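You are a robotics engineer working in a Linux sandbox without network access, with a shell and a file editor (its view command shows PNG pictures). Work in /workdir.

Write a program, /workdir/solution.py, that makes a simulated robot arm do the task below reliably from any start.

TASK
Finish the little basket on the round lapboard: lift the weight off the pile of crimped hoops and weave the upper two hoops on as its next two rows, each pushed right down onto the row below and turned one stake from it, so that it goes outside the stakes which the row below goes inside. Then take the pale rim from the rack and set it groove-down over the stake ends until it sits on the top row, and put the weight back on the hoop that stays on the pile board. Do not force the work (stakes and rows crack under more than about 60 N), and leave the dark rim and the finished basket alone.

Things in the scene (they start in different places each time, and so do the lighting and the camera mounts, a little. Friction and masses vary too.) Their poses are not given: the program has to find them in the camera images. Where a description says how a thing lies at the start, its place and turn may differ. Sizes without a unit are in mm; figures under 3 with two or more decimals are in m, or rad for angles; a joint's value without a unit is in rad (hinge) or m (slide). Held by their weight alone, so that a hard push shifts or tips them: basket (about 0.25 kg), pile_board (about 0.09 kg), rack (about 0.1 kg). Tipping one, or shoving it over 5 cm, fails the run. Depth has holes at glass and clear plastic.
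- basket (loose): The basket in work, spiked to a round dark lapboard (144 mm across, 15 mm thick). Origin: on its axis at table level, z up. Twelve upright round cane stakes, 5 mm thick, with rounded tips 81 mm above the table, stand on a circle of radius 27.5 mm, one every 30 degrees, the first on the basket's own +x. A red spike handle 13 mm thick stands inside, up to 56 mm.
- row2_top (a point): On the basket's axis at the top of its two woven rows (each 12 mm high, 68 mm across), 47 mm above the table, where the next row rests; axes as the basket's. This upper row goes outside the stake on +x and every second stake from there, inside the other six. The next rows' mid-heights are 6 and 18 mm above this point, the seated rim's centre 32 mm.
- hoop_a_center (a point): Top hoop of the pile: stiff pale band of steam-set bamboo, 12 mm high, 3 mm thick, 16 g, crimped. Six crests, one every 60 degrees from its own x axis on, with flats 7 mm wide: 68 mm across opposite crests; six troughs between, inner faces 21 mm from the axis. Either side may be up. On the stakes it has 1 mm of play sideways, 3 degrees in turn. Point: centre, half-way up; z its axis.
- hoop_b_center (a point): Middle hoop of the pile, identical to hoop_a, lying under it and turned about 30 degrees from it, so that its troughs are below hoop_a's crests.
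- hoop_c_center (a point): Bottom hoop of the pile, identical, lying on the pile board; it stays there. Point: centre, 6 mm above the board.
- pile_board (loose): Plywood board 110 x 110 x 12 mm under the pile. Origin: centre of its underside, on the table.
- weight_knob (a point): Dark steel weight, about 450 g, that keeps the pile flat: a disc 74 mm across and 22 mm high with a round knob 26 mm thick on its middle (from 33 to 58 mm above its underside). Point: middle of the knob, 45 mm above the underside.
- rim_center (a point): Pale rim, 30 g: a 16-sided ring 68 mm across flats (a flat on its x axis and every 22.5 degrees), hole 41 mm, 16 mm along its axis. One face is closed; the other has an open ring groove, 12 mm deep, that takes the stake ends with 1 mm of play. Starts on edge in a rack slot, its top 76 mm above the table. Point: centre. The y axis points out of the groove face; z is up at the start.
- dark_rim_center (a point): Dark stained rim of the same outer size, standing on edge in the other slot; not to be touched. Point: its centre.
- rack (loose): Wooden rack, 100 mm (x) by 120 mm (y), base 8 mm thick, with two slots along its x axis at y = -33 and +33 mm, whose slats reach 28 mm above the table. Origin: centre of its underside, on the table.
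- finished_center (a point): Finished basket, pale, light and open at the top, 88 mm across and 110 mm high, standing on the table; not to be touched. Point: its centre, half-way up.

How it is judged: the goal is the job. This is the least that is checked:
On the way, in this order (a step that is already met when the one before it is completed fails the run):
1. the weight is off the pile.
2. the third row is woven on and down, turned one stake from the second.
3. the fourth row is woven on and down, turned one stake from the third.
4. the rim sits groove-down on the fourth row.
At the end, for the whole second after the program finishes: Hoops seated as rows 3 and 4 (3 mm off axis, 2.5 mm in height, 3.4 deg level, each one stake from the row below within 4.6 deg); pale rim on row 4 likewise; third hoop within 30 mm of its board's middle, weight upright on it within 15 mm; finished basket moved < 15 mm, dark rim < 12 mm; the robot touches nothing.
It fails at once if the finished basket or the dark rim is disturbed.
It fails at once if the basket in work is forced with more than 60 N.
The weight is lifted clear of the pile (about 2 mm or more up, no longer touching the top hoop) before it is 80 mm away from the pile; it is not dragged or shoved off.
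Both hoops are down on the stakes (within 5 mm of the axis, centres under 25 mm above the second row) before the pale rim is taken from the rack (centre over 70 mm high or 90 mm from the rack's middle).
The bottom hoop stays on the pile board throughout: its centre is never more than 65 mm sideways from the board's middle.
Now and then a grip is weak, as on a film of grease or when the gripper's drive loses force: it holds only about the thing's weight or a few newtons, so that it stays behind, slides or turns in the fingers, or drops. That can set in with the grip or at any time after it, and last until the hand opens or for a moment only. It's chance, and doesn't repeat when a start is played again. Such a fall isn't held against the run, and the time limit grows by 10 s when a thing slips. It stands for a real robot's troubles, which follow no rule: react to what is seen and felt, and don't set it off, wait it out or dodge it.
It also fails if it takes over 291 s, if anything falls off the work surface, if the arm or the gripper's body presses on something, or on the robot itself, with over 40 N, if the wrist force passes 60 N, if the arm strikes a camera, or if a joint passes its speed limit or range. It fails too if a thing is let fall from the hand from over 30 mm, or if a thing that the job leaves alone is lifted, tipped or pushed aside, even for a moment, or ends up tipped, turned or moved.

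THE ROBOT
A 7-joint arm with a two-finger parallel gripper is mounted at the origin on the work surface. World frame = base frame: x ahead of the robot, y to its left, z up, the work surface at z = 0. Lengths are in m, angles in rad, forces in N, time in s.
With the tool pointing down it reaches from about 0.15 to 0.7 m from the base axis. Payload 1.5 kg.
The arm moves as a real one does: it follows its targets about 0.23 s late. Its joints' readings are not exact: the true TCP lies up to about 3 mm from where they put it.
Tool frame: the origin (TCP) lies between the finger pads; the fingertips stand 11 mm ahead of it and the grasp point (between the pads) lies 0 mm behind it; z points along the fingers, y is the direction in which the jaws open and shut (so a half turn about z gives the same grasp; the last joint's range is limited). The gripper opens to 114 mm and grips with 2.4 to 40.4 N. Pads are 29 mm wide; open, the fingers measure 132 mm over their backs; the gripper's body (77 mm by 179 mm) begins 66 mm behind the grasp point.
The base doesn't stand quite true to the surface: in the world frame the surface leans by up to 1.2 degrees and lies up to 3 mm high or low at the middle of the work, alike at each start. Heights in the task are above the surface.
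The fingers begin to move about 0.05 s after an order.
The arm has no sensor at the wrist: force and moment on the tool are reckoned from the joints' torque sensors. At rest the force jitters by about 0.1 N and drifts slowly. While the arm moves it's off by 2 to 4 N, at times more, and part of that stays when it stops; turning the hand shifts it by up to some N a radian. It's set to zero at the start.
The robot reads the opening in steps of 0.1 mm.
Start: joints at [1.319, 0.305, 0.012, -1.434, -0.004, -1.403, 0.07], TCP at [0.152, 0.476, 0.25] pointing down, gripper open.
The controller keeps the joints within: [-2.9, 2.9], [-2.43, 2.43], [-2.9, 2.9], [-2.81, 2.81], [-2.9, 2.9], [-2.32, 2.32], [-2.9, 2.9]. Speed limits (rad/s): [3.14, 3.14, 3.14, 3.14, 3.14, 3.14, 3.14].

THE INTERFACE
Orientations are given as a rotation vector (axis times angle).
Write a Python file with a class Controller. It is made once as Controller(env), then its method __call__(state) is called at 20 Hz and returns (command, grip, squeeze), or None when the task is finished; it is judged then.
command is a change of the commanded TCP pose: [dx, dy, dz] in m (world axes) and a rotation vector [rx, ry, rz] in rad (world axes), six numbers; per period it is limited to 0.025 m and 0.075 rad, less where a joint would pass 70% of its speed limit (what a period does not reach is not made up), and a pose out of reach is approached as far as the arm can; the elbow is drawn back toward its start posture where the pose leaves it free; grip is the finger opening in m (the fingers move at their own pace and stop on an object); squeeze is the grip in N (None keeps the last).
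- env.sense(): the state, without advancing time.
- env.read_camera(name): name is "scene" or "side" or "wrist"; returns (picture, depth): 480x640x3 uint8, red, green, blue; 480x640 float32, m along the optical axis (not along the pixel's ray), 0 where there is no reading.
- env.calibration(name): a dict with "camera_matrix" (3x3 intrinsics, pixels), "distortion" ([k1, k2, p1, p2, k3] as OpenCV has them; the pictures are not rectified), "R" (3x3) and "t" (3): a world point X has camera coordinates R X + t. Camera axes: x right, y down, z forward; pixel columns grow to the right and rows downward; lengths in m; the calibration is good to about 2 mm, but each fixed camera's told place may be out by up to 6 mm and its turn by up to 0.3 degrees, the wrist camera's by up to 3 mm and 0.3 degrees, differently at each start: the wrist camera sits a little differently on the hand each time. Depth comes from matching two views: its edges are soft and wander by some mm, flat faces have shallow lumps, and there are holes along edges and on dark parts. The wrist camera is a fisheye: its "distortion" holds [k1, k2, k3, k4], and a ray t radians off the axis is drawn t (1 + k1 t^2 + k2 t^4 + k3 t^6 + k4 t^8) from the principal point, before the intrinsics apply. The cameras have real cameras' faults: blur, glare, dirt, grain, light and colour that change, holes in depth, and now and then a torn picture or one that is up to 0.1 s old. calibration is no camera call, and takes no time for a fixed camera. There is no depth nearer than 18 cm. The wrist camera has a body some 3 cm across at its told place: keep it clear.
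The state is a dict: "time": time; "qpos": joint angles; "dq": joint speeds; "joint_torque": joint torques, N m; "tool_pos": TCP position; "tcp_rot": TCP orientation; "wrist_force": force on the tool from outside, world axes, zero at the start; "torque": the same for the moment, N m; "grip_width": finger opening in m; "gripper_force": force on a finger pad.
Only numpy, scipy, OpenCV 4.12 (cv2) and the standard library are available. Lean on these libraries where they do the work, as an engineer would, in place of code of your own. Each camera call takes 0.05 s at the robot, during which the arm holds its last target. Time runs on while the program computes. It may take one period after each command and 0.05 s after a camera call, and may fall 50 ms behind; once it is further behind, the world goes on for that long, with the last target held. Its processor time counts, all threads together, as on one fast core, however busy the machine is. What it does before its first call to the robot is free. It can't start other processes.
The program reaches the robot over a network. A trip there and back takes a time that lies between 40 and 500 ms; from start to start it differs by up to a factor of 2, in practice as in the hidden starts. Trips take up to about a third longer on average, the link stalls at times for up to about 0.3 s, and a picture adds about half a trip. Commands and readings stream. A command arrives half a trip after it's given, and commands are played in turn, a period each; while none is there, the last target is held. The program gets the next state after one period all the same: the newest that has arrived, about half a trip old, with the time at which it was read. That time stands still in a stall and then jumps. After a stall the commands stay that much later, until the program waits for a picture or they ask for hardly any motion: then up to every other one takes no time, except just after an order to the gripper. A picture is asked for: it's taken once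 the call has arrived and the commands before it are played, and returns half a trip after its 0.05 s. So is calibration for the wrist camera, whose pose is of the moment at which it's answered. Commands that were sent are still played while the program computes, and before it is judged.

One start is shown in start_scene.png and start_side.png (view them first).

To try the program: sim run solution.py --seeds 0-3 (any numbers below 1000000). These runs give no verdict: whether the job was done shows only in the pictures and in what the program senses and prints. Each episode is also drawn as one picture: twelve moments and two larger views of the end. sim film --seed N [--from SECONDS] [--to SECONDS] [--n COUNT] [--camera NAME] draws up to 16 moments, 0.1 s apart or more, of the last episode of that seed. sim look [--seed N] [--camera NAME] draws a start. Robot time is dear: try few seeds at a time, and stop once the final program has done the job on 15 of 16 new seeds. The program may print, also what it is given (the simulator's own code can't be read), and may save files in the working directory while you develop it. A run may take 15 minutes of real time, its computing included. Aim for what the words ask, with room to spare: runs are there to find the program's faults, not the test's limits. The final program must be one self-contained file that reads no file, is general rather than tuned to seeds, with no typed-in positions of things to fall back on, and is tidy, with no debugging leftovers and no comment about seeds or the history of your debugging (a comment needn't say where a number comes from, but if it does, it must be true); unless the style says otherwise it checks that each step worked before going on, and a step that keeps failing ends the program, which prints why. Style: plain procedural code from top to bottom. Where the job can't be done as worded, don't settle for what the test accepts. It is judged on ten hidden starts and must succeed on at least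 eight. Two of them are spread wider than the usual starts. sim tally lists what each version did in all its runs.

```bash
cd /workdir; ls -la; sim --help; nproc; python3 -V
```

View /workdir/start_scene.png

View /workdir/start_side.png

```text
total 780
drwxr-xr-x  3 agent agent   4096 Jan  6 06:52 .
drwxr-xr-x 23 root  root    4096 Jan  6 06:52 ..
drwxr-xr-x  2 agent agent   4096 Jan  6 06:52 pics
-rw-r--r--  1 agent agent 371289 Jan  1  1970 start_scene.png
-rw-r--r--  1 agent agent 412096 Jan  1  1970 start_side.png
usage: sim [-h] {run,look,film,tally} ...

positional arguments:
  {run,look,film,tally}

options:
  -h, --help            show this help message and exit
4
Python 3.13.15
```

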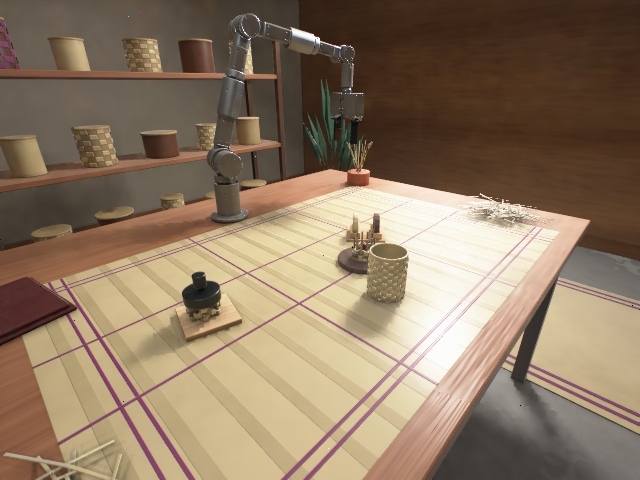

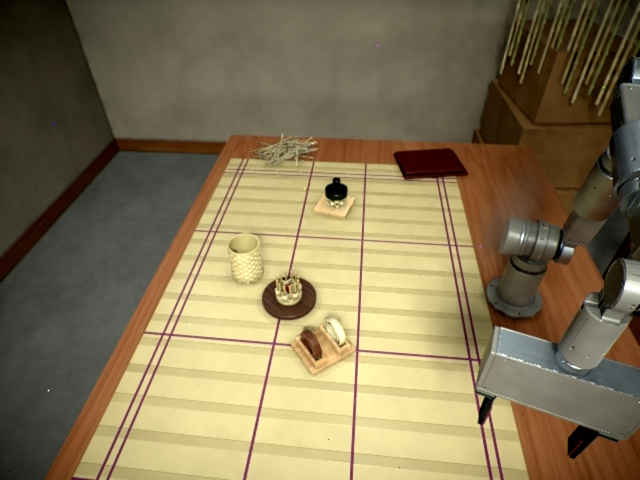

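```bash
cd /workdir; for c in run look film tally; do sim $c --help; done; ls pics; python3 -c "import numpy, scipy, cv2; print(numpy.__version__, scipy.__version__, cv2.__version__)"; pip list 2>/dev/null; sim tally
```

```bash
cd /workdir; for s in 0 1 2 3 4 5; do sim look --seed $s --camera side; done; sim look --seed 0 --camera wrist; ls pics
```

```text
usage: sim run [-h] [--seeds SEEDS] [--film] program

positional arguments:
  program

options:
  -h, --help     show this help message and exit
  --seeds SEEDS
  --film
usage: sim look [-h] [--seed SEED] [--camera CAMERA]

options:
  -h, --help       show this help message and exit
  --seed SEED
  --camera CAMERA
usage: sim film [-h] [--seed SEED] [--from START] [--to STOP] [--n N]
                [--camera CAMERA]

options:
  -h, --help       show this help message and exit
  --seed SEED
  --from START
  --to STOP
  --n N
  --camera CAMERA
usage: sim tally [-h] [program]

positional arguments:
  program

options:
  -h, --help  show this help message and exit
2.3.5 1.16.1 4.12.0
no runs yet
```

```text
picture: /workdir/pics/look_1.png
picture: /workdir/pics/look_2.png
picture: /workdir/pics/look_3.png
picture: /workdir/pics/look_4.png
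picture: /workdir/pics/look_5.png
picture: /workdir/pics/look_6.png
picture: /workdir/pics/look_7.png
look_1.png
look_2.png
look_3.png
look_4.png
look_5.png
look_6.png
look_7.png
```

```bash
cd /workdir; python3 -c "
import cv2,numpy as np
I=[cv2.imread(f'pics/look_{i}.png') for i in range(1,8)]
print([i.shape for i in I])
cv2.imwrite('m.png',np.vstack([np.hstack(I[:3]),np.hstack(I[3:6])]))"
```

View /workdir/m.png

View /workdir/pics/look_7.png

```text
[(480, 640, 3), (480, 640, 3), (480, 640, 3), (480, 640, 3), (480, 640, 3), (480, 640, 3), (480, 640, 3)]
```

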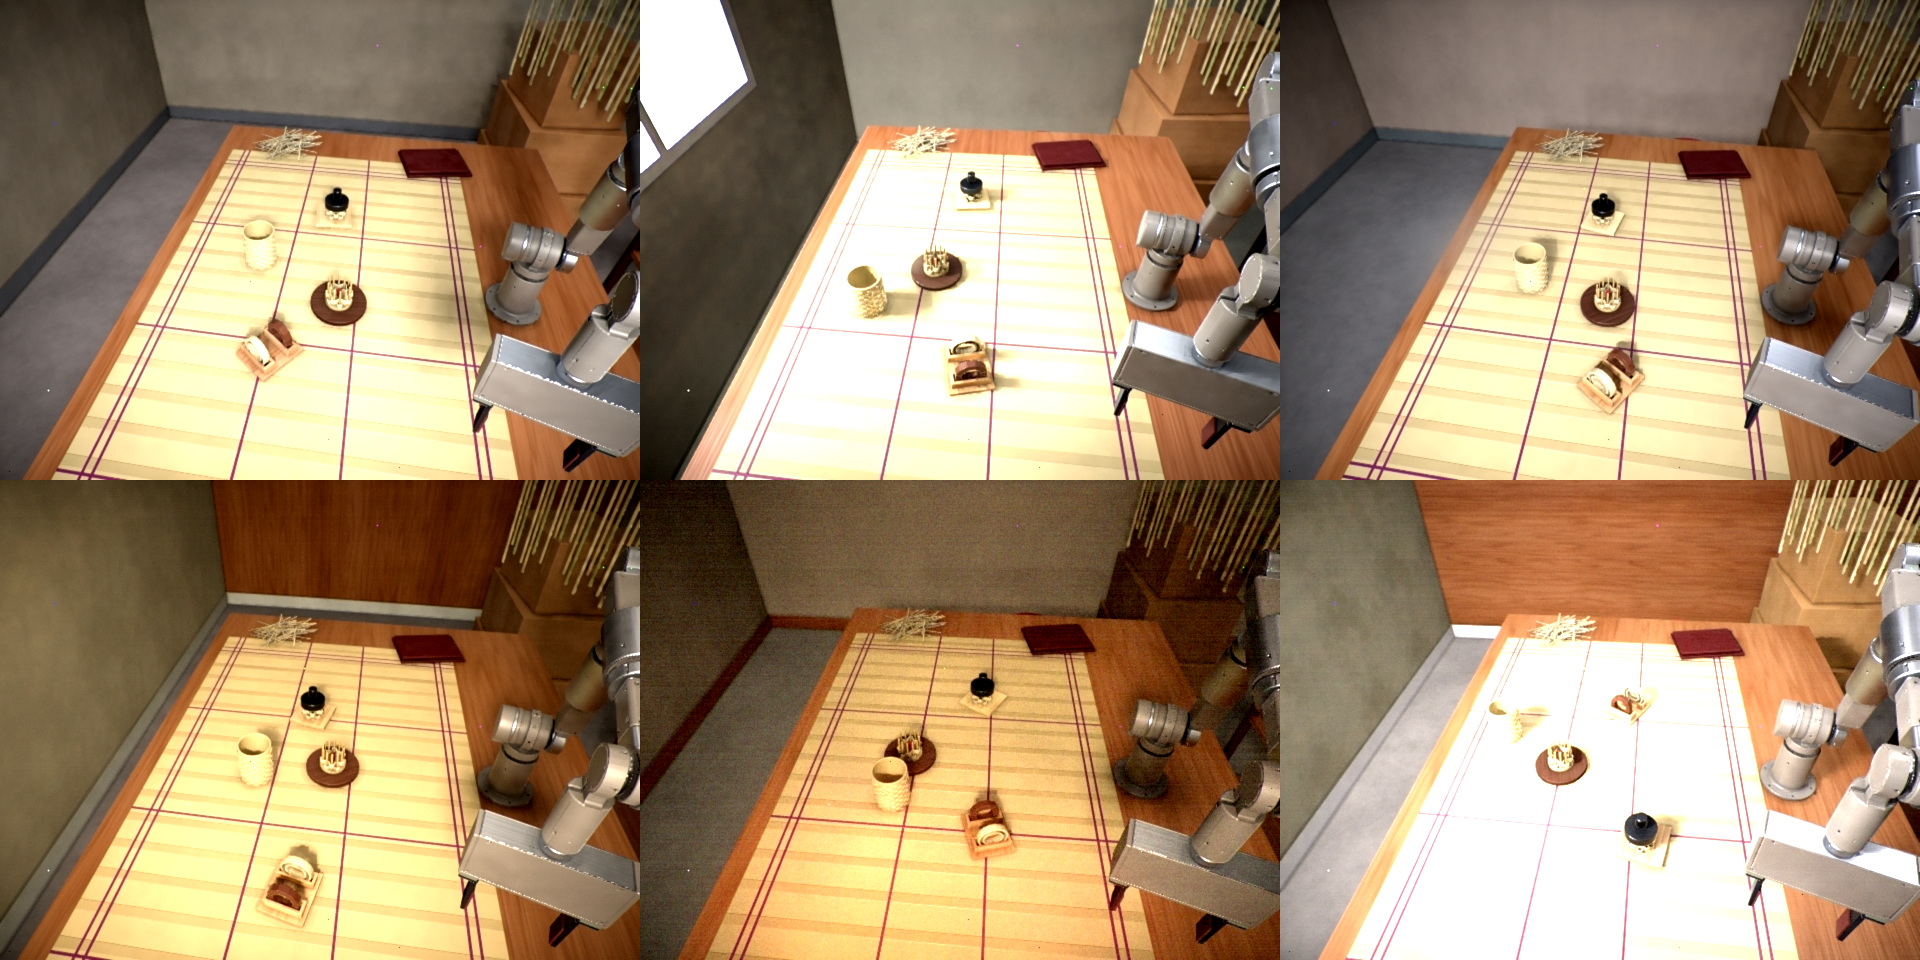

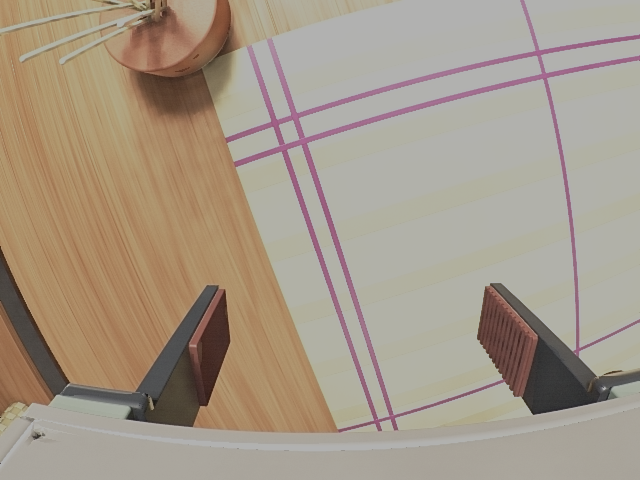

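```bash
mkdir -p /workdir/dev /workdir/data; cd /workdir; cat > dev/e1.py <<'E'
import numpy as np, pickle, time, os
from scipy.spatial.transform import Rotation as Rot
np.set_printoptions(precision=4,suppress=True)
class Controller:
    def __init__(s,env):
        s.env=env; s.log=[]; s.shots=[]; s.g=s.run(); s.grip=0.114
    def __call__(s,st):
        s.st=st; s.log.append((dict(st),getattr(s,'p',None),getattr(s,'R',None)))
        try: c=next(s.g)
        except StopIteration:
            pickle.dump((s.log,s.shots),open(f'/workdir/data/e1_{int(time.time())}.pkl','wb')); return None
        return c,s.grip,20.
    def shot(s,n):
        t=s.env.sense()['time']
        im,d=s.env.read_camera(n); t1=s.env.sense()['time']; c=s.env.calibration(n)
        s.shots.append((n,im,d,c,s.env.sense())); print(n,t,t1,s.env.sense()['time'])
    def move(s,p,R,T):
        n=int(T*20); dp=np.array(p)-s.p; dr=(R*s.R.inv()).as_rotvec()
        u=np.linspace(0,1,n+1); u=u*u*(3-2*u)
        for k in np.diff(u):
            s.p=s.p+dp*k; s.R=Rot.from_rotvec(dr*k)*s.R
            yield np.r_[dp,dr]*k
        for i in range(20): yield np.zeros(6)
        print('err',s.st['tool_pos']-s.p,(Rot.from_rotvec(s.st['tcp_rot'])*s.R.inv()).as_rotvec(),s.st['qpos'],s.st['wrist_force'])
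    def run(s):
        print(s.st); s.p=np.array(s.st['tool_pos']); s.R=Rot.from_rotvec(s.st['tcp_rot']); print(s.R.as_matrix())
        for n in ['scene','side','wrist']:
            s.shot(n); print(s.shots[-1][3])
        c=s.shots[-1][3]; Rc=np.array(c['R']); print('cam in tool',s.R.inv().apply(-Rc.T@c['t']-s.p)); print(s.R.as_matrix().T@Rc.T)
        R0=s.R
        az=np.arctan2(s.p[1],s.p[0])
        for p in [(.3,.22,.22),(.36,0,.22),(.3,-.22,.22)]:
            R=Rot.from_rotvec([0,0,np.arctan2(p[1],p[0])-az])*R0
            yield from s.move(p,R,2.5); s.shot('wrist')
        R=Rot.from_rotvec([0,0,-az])*R0
        yield from s.move((.4,0,.25),Rot.from_rotvec([.7,0,0])*R,3); s.shot('wrist')
        yield from s.move((.45,0,.25),Rot.from_rotvec([0,-.8,0])*R,3); s.shot('wrist')
        yield from s.move((.4,0,.25),Rot.from_rotvec([0,0,1.2])*R,3); s.shot('wrist')
E
sim run dev/e1.py --seeds 0
```

```text
seed 0: ran (26.84 s)
  peaks (forces smoothed over 0.04 s; joint_speed as a share of its limit): {'wrist_N': 0.65, 'joint_speed': 0.24}
  printed:
    {'time': 0.0, 'qpos': array([ 1.3174,  0.3049,  0.0146, -1.4388,  0.0015, -1.4   ,  0.0693]), 'dq': array([-0.001 , -0.0008, -0.0009, -0.0011,  0.0033, -0.0006,  0.004 ]), 'joint_torque': array([ -0.002 , -20.0758,  -0.5637,   8.3015,  -0.5049,  -0.0268,
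             0.005 ]), 'tool_pos': array([0.1502, 0.4759, 0.2474]), 'tcp_rot': array([-2.5343, -1.8513,  0.0084]), 'wrist_force': array([0., 0., 0.]), 'torque': array([-0.0019, -0.0012, -0.0028]), 'gripper_force': 0.0, 'grip_width': 0.11426800000000001}
    [[ 0.3041  0.9526 -0.0062]
     [ 0.9526 -0.3041 -0.0006]
     [-0.0025 -0.0057 -1.    ]]
    scene 0.0 0.1667 0.1667
    {'camera_matrix': array([[336.7111,   0.    , 319.5   ],
           [  0.    , 336.7111, 239.5   ],
           [  0.    ,   0.    ,   1.    ]]), 'distortion': array([ 0.003 , -0.0001,  0.    ,  0.    ,  0.    ]), 'R': array([[ 0.7167,  0.6973,  0.0101],
           [ 0.3143, -0.3101, -0.8973],
           [-0.6225,  0.6462, -0.4414]]), 't': array([-0.3348, -0.1077,  1.2604])}
    side 0.1667 0.4 0.4
    {'camera_matrix': array([[430.63,   0.  , 314.25],
           [  0.  , 430.56, 244.6 ],
           [  0.  ,   0.  ,   1.  ]]), 'distortion': array([-0.0498,  0.0519, -0.0003,  0.0008, -0.0152]), 'R': array([[-0.9901, -0.1402,  0.0123],
           [-0.1046,  0.6751, -0.7303],
           [ 0.0941, -0.7243, -0.683 ]]), 't': array([0.5089, 0.1511, 1.1045])}
    wrist 0.4 0.625 0.7583
    {'camera_matrix': array([[419.3,   0. , 319.5],
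           [  0. , 419. , 239.5],
           [  0. ,   0. ,   1. ]]), 'distortion': array([-0.012,  0.   ,  0.   ,  0.   ]), 'R': array([[ 0.9524, -0.3048, -0.0059],
           [-0.2901, -0.9122,  0.2893],
           [-0.0935, -0.2738, -0.9572]]), 't': array([0.0184, 0.4409, 0.5529])}
    cam in tool [ 0.0825 -0.0148 -0.1545]
    [[-0.0007 -0.958  -0.2869]
     [ 1.     -0.0006 -0.0004]
     [ 0.0002 -0.2869  0.958 ]]
    err [0.0023 0.0003 0.0021] [-0.0031 -0.0053 -0.0004] [ 0.9208  0.0698 -0.212  -1.8023  0.0154 -1.2711  0.0757] [ 0.7945  0.2962 -1.6935]
    wrist 4.2583 4.5083 4.625
    err [0.003  0.0004 0.0024] [-0.0057 -0.0034 -0.0003] [ 0.3633  0.0527 -0.2777 -1.8202  0.015  -1.2698  0.0852] [ 4.53   -1.6629 -0.9028]
    wrist 8.125 8.3583 8.4833
    err [0.0032 0.0001 0.0024] [-0.0067  0.0006  0.0003] [-0.2582  0.0833 -0.2959 -1.7901  0.0252 -1.2708  0.0753] [ 3.7407 -5.8309 -1.7985]
    wrist 11.9833 12.2333 12.3583
    err [0.0026 0.0003 0.0023] [-0.0047 -0.002  -0.0014] [-0.4345  0.2314  0.0433 -1.67    0.6291 -1.5543 -0.5014] [ 2.2133 -2.0538 -0.4527]
    wrist 16.3667 16.65 16.7667
    err [0.0022 0.0003 0.0023] [-0.0034 -0.0029 -0.0048] [-0.2149 -0.2871  0.2892 -2.2979  0.035  -0.3211  0.073 ] [ 3.0987 -3.1536  2.172 ]
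    wrist 20.7667 21.0083 21.1167
    err [0.0024 0.0009 0.0021] [ 0.0004 -0.0062  0.0009] [ 0.1244  0.0919 -0.0431 -1.6914  0.0042 -1.3584 -1.1169] [-1.1563  0.699  -0.5524]
    wrist 25.125 25.3667 25.475
seed 0 drawn, picture: /workdir/pics/film_1_0.png
1 run
```

```bash
cd /workdir; python3 -c "
import pickle,glob,cv2,numpy as np
log,sh=pickle.load(open(sorted(glob.glob('data/e1*'))[-1],'rb'))
def dv(d): 
    v=d[d>0]; a,b=np.percentile(v,[10,80]); o=cv2.applyColorMap(np.clip((d-a)/(b-a)*255,0,255).astype('u1'),cv2.COLORMAP_JET); o[d==0]=0; return o
cv2.imwrite('m.png',np.vstack([np.hstack([s[1][...,::-1] for s in sh[3:6]]),np.hstack([dv(s[2]) for s in sh[3:6]]),np.hstack([s[1][...,::-1] for s in sh[6:9]])]))
np.set_printoptions(precision=4,suppress=True,linewidth=200)
for s,p,R in log[0:85:2]: print(round(s['time'],3),s['tool_pos'],p,s['wrist_force'])
"
```

View /workdir/m.png

View /workdir/pics/film_1_0.png

```text
0.0 [0.1502 0.4759 0.2474] None [0. 0. 0.]
0.858 [0.1502 0.476  0.2475] [0.1509 0.4747 0.2473] [-0.1795 -1.2631 -0.3027]
0.958 [0.1502 0.476  0.2475] [0.1529 0.4713 0.2469] [-0.1003 -1.0918 -0.3423]
1.058 [0.1502 0.4759 0.2476] [0.1561 0.4658 0.2464] [-0.0655 -0.9238 -0.468 ]
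1.167 [0.1509 0.4755 0.2487] [0.1604 0.4584 0.2456] [-0.2369 -0.0685 -0.4619]
1.258 [0.1516 0.4732 0.249 ] [0.1657 0.4493 0.2446] [ 0.6231 -0.2705  0.3722]
1.358 [0.1555 0.4682 0.2486] [0.1719 0.4388 0.2435] [-1.4041  0.7509 -0.2709]
1.458 [0.1604 0.4613 0.248 ] [0.1788 0.427  0.2422] [ 0.6351  0.4489 -0.7289]
1.558 [0.1658 0.453  0.2471] [0.1864 0.4141 0.2408] [-1.8047  1.1863 -1.009 ]
1.667 [0.1724 0.4422 0.2461] [0.1944 0.4003 0.2393] [-1.0718  3.3833 -2.2172]
1.758 [0.1787 0.432  0.245 ] [0.2029 0.3859 0.2378] [ 0.0221  1.9663 -2.8523]
1.858 [0.186  0.4197 0.2437] [0.2117 0.3709 0.2362] [-0.0945  0.9672 -0.5842]
1.958 [0.1939 0.4065 0.2423] [0.2206 0.3556 0.2345] [ 0.0242  1.9683 -1.1868]
2.058 [0.2021 0.3926 0.2408] [0.2296 0.3403 0.2329] [-0.647  -0.0721 -1.9615]
2.158 [0.2107 0.378  0.2393] [0.2385 0.325  0.2313] [ 1.0274  1.345  -1.7136]
2.258 [0.2195 0.3631 0.2377] [0.2473 0.3101 0.2297] [-1.1477  0.4776 -0.7337]
2.358 [0.2284 0.348  0.236 ] [0.2557 0.2956 0.2281] [-0.376   0.0587 -2.7105]
2.458 [0.2372 0.3328 0.2344] [0.2638 0.2819 0.2266] [ 0.7123  0.7203 -1.1937]
2.558 [0.246  0.3179 0.2328] [0.2713 0.269  0.2253] [ 1.5869  0.3411 -0.832 ]
2.658 [0.2545 0.3034 0.2312] [0.2783 0.2572 0.224 ] [-0.1165  0.1402 -1.0131]
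2.758 [0.2626 0.2894 0.2296] [0.2844 0.2466 0.2229] [ 1.9431  0.1082 -1.061 ]
2.858 [0.2702 0.2762 0.2282] [0.2897 0.2376 0.2219] [-0.1117  0.0936 -0.9343]
2.958 [0.2774 0.2639 0.2269] [0.294  0.2302 0.2211] [ 1.2856 -0.2262  0.1135]
3.058 [0.2841 0.2525 0.2257] [0.2973 0.2247 0.2205] [ 4.7026  0.4805 -1.9731]
3.158 [0.2902 0.2421 0.2246] [0.2993 0.2212 0.2201] [ 1.9403 -1.663  -1.4985]
3.258 [0.2943 0.2347 0.2237] [0.3  0.22 0.22] [ 1.6765  0.2664 -0.1265]
3.367 [0.2978 0.2283 0.223 ] [0.3  0.22 0.22] [ 0.2717 -2.3151 -1.0131]
3.458 [0.2998 0.2247 0.2226] [0.3  0.22 0.22] [-0.3923  0.9054  0.3776]
3.558 [0.3014 0.2216 0.2223] [0.3  0.22 0.22] [ 0.2821  0.2817 -1.1633]
3.658 [0.3019 0.2208 0.2222] [0.3  0.22 0.22] [ 0.7045 -0.3401 -2.0859]
3.758 [0.3021 0.2205 0.2221] [0.3  0.22 0.22] [ 0.4536  0.2428 -2.2138]
3.85 [0.3021 0.2204 0.2221] [0.3  0.22 0.22] [ 0.3854 -0.3198 -1.811 ]
3.958 [0.3022 0.2204 0.2221] [0.3  0.22 0.22] [ 0.2815 -0.1803 -1.6992]
4.058 [0.3022 0.2204 0.2221] [0.3  0.22 0.22] [ 0.216   0.4557 -1.6417]
4.158 [0.3022 0.2203 0.2221] [0.3  0.22 0.22] [ 0.3808  0.3521 -1.582 ]
4.258 [0.3023 0.2203 0.2221] [0.3  0.22 0.22] [ 0.7945  0.2962 -1.6935]
4.725 [0.3023 0.2203 0.2221] [0.3003 0.219  0.22  ] [ 0.4914  0.2964 -1.9138]
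4.817 [0.3023 0.2203 0.2221] [0.3011 0.216  0.22  ] [ 0.4207  0.2737 -1.9284]
4.925 [0.3023 0.2201 0.2221] [0.3024 0.2113 0.22  ] [ 0.5425  0.5638 -2.1543]
5.025 [0.3021 0.2196 0.2221] [0.3041 0.2049 0.22  ] [-0.0224  0.1518 -2.0108]
5.125 [0.3025 0.2175 0.2221] [0.3062 0.1971 0.22  ] [ 0.899  -0.6987 -1.4944]
5.225 [0.3037 0.2135 0.2221] [0.3087 0.1881 0.22  ] [ 1.0867 -0.842   0.8735]
5.325 [0.3053 0.2082 0.2221] [0.3115 0.1779 0.22  ] [ 1.1316  0.8831 -3.6143]
```

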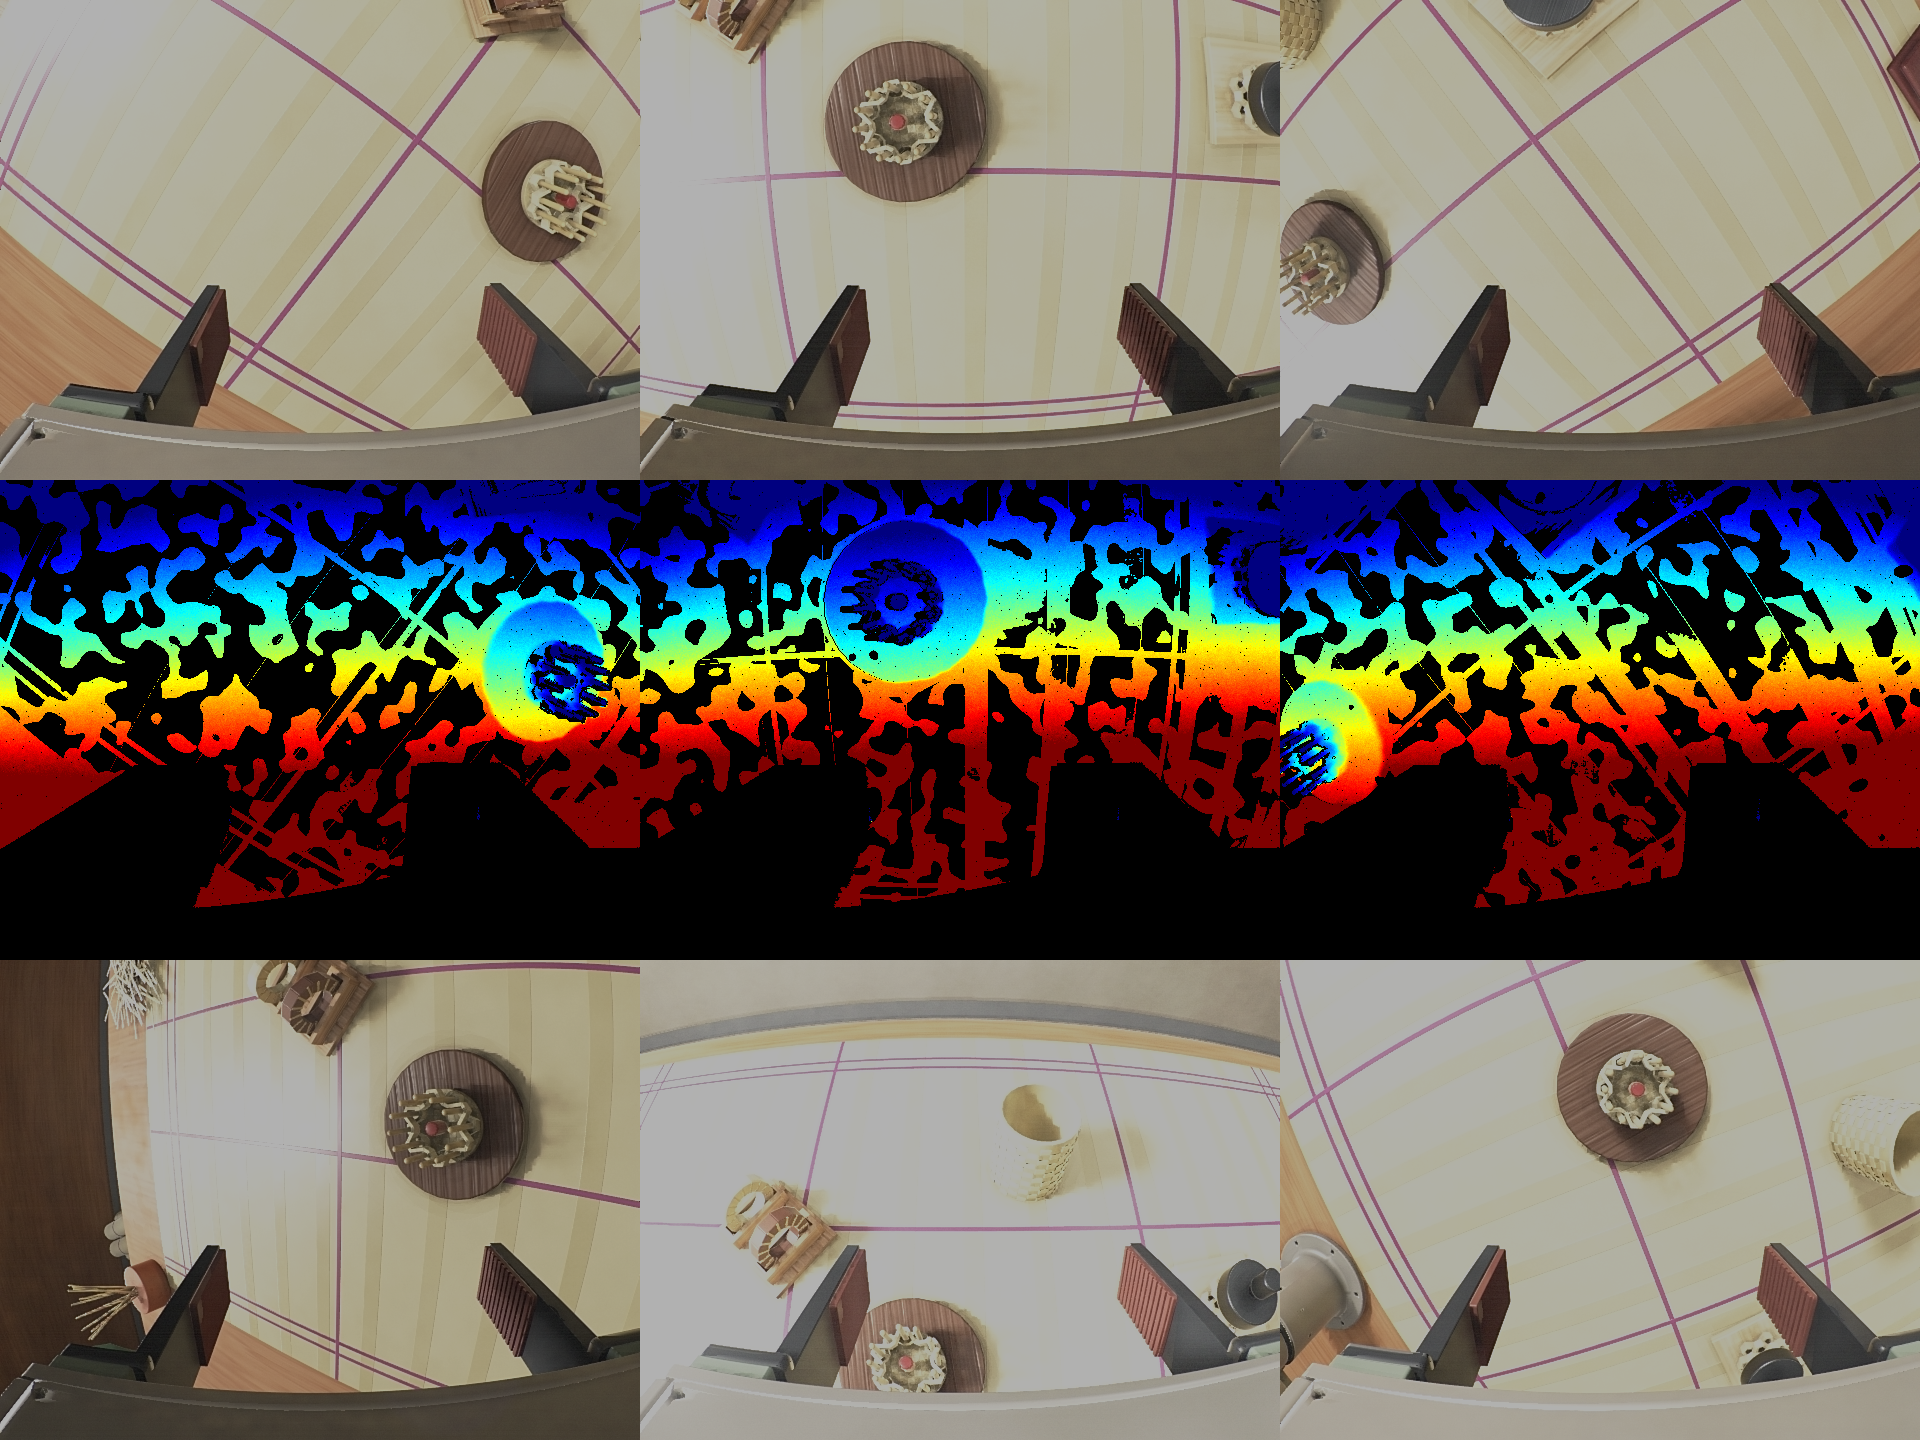

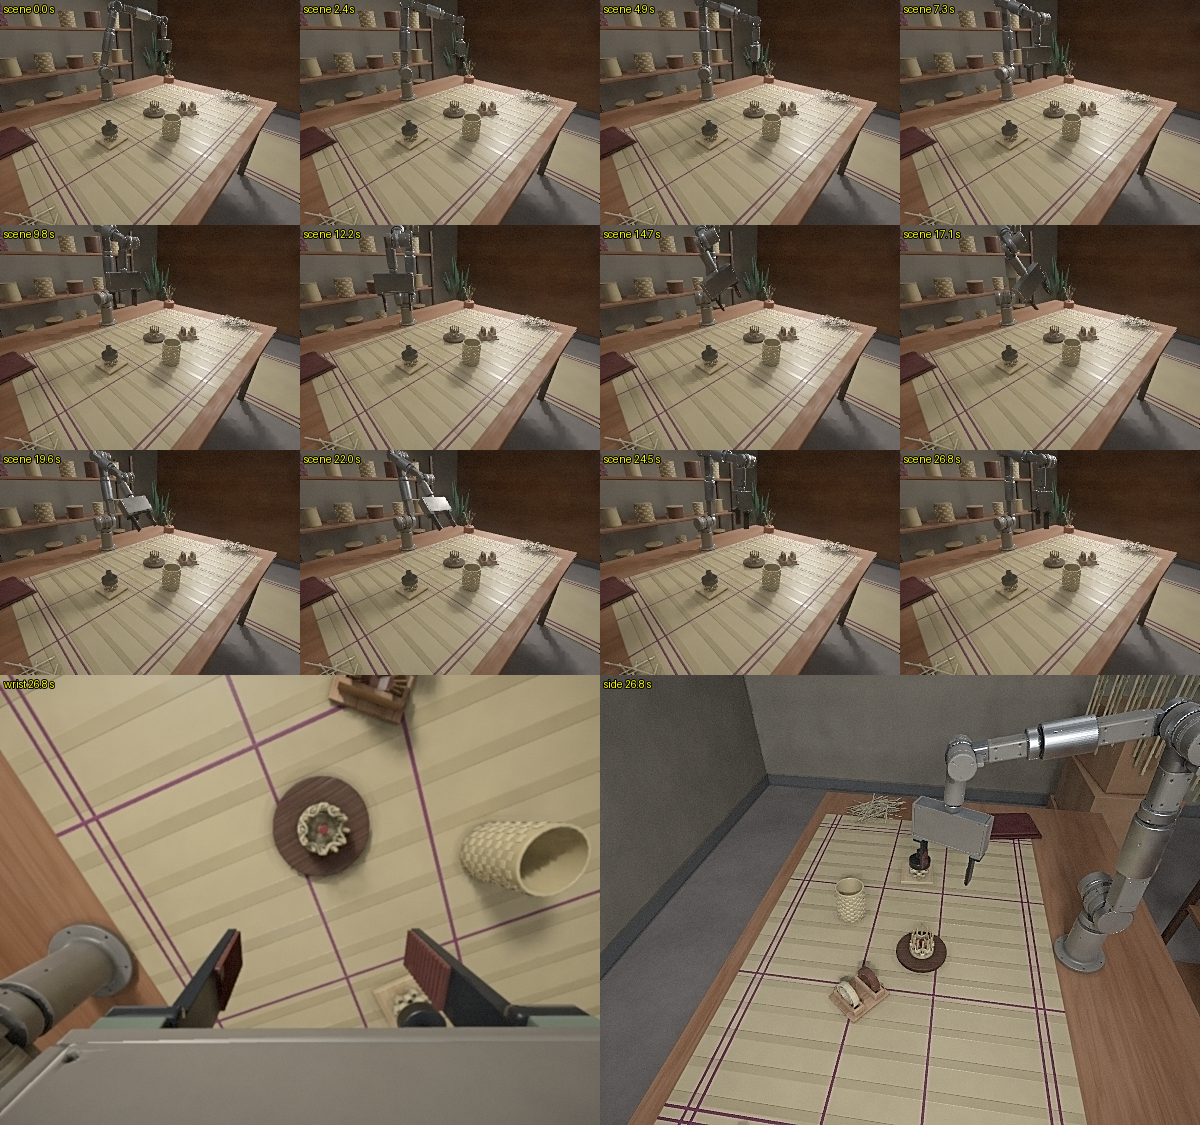

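```bash
cd /workdir; cat > dev/kin.py <<'E'
import pickle,glob,cv2,numpy as np
from scipy.spatial.transform import Rotation as Rot
from scipy.optimize import least_squares
np.set_printoptions(precision=4,suppress=True,linewidth=200)
log,sh=pickle.load(open(sorted(glob.glob('data/e1*'))[-1],'rb'))
Q=np.array([l[0]['qpos'] for l in log]);P=np.array([l[0]['tool_pos'] for l in log]);R=Rot.from_rotvec([l[0]['tcp_rot'] for l in log])
best=[]
import itertools
for s3,s5,s7 in itertools.product([1,-1],repeat=3):
  A=np.array([[0,0,1],[0,1,0],[0,0,s3],[0,-1,0],[0,0,s5],[0,-1,0],[0,0,s7]])
  Rs=[Rot.identity(len(Q))]
  for i in range(7): Rs.append(Rs[-1]*Rot.from_rotvec(Q[:,i:i+1]*A[i]))
  E=Rs[-1].inv()*R; print(s3,s5,s7,E.mean().as_rotvec(),(E*E.mean().inv()).magnitude().max())
  if (E*E.mean().inv()).magnitude().max()<.01:
    for cols in ([(0,2),(2,2),(4,2),(7,2)],[(0,2),(2,2),(4,2),(7,2),(1,0),(1,1),(3,0),(4,0),(6,0),(3,1),(5,1)]):
      M=np.stack([Rs[i].as_matrix()[:,:,j].ravel() for i,j in cols],1)
      x=np.linalg.lstsq(M,P.ravel(),rcond=None)[0]; print(x,np.abs(M@x-P.ravel()).max())
for n,im,d,c,st in sh[2:]:
    Rc=c['R'];Rt=Rot.from_rotvec(st['tcp_rot']); print(Rt.inv().apply(-Rc.T@c['t']-st['tool_pos']),(Rt.inv()*Rot.from_matrix(Rc.T)).as_rotvec())
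def cloud(d,c):
    v,u=np.mgrid[:480,:640]; p=np.stack([u,v],-1).reshape(-1,1,2).astype(float)
    n=(cv2.fisheye.undistortPoints if len(c['distortion'])==4 else cv2.undistortPoints)(p,c['camera_matrix'],c['distortion']).reshape(480,640,2)
    X=np.dstack([n,np.ones((480,640))])*d[...,None]
    return (X-c['t'])@c['R']
o=[]
for n,im,d,c,st in [sh[i] for i in (0,1,3,4,5,7)]:
    X=cloud(d,c); m=(d>0)&(abs(X[...,2])<.02)&(X[...,0]>.15)&(X[...,0]<.7)&(abs(X[...,1])<.45)
    for it in range(4):
        pl=np.linalg.lstsq(np.c_[X[m][:,:2]-[.4,0],np.ones(m.sum())],X[m][:,2],rcond=None)[0]; h=X[...,2]-(X[...,:2]-[.4,0])@pl[:2]-pl[2]; sd=h[m].std(); m&=abs(h)<2.5*sd
    print(n,pl,sd)
    v=cv2.applyColorMap(np.clip((h+.01)/.12*255,0,255).astype('u1'),cv2.COLORMAP_TURBO); v[d==0]=0; o.append(v)
cv2.imwrite('m.png',np.vstack([np.hstack(o[:3]),np.hstack(o[3:])]))
E
python3 dev/kin.py
```

View /workdir/m.png

```text
1 1 1 [ 0.     -0.      3.1416] 1.6092082325607556e-15
[0.2925 0.2954 0.3748 0.2561] 0.04221199888707022
[ 0.202   0.4384  0.3718  0.3083  0.      0.0577  0.     -0.      0.     -0.0562 -0.0347] 1.1657341758564144e-15
1 1 -1 [0.     0.     2.8859] 1.978199570036972
1 -1 1 [ 0.154  -0.3537 -3.0425] 1.0082971964430076
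1 -1 -1 [0.     0.4065 2.9781] 2.1042073514468247
-1 1 1 [-0.002  -0.0156 -2.9202] 0.8179969606866033
-1 1 -1 [0.0001 0.0188 3.1116] 2.1181487174379225
-1 -1 1 [ 0.1451 -0.35   -2.8115] 1.0493898284003604
-1 -1 -1 [ 0.     -0.4364 -3.0087] 2.25847100411757
[ 0.0825 -0.0148 -0.1544] [-0.2282 -0.2288  1.5594]
[ 0.0825 -0.0148 -0.1544] [-0.2282 -0.2288  1.5594]
[ 0.0825 -0.0148 -0.1544] [-0.2282 -0.2288  1.5594]
[ 0.0825 -0.0148 -0.1544] [-0.2282 -0.2288  1.5594]
[ 0.0825 -0.0148 -0.1545] [-0.2282 -0.2287  1.5594]
[ 0.0825 -0.0148 -0.1544] [-0.2282 -0.2288  1.5594]
[ 0.0825 -0.0148 -0.1544] [-0.2282 -0.2288  1.5594]
scene [-0.0025  0.0131  0.0087] 0.0013033709833421777
side [-0.0019  0.0112 -0.0063] 0.0021899923625963882
wrist [-0.006   0.0109 -0.0006] 0.0008359848854385171
wrist [-0.003   0.0151  0.0004] 0.0009672619525379141
wrist [0.0013 0.017  0.0023] 0.0008216945500629199
wrist [-0.043   0.0161  0.0088] 0.003984349423443742
```

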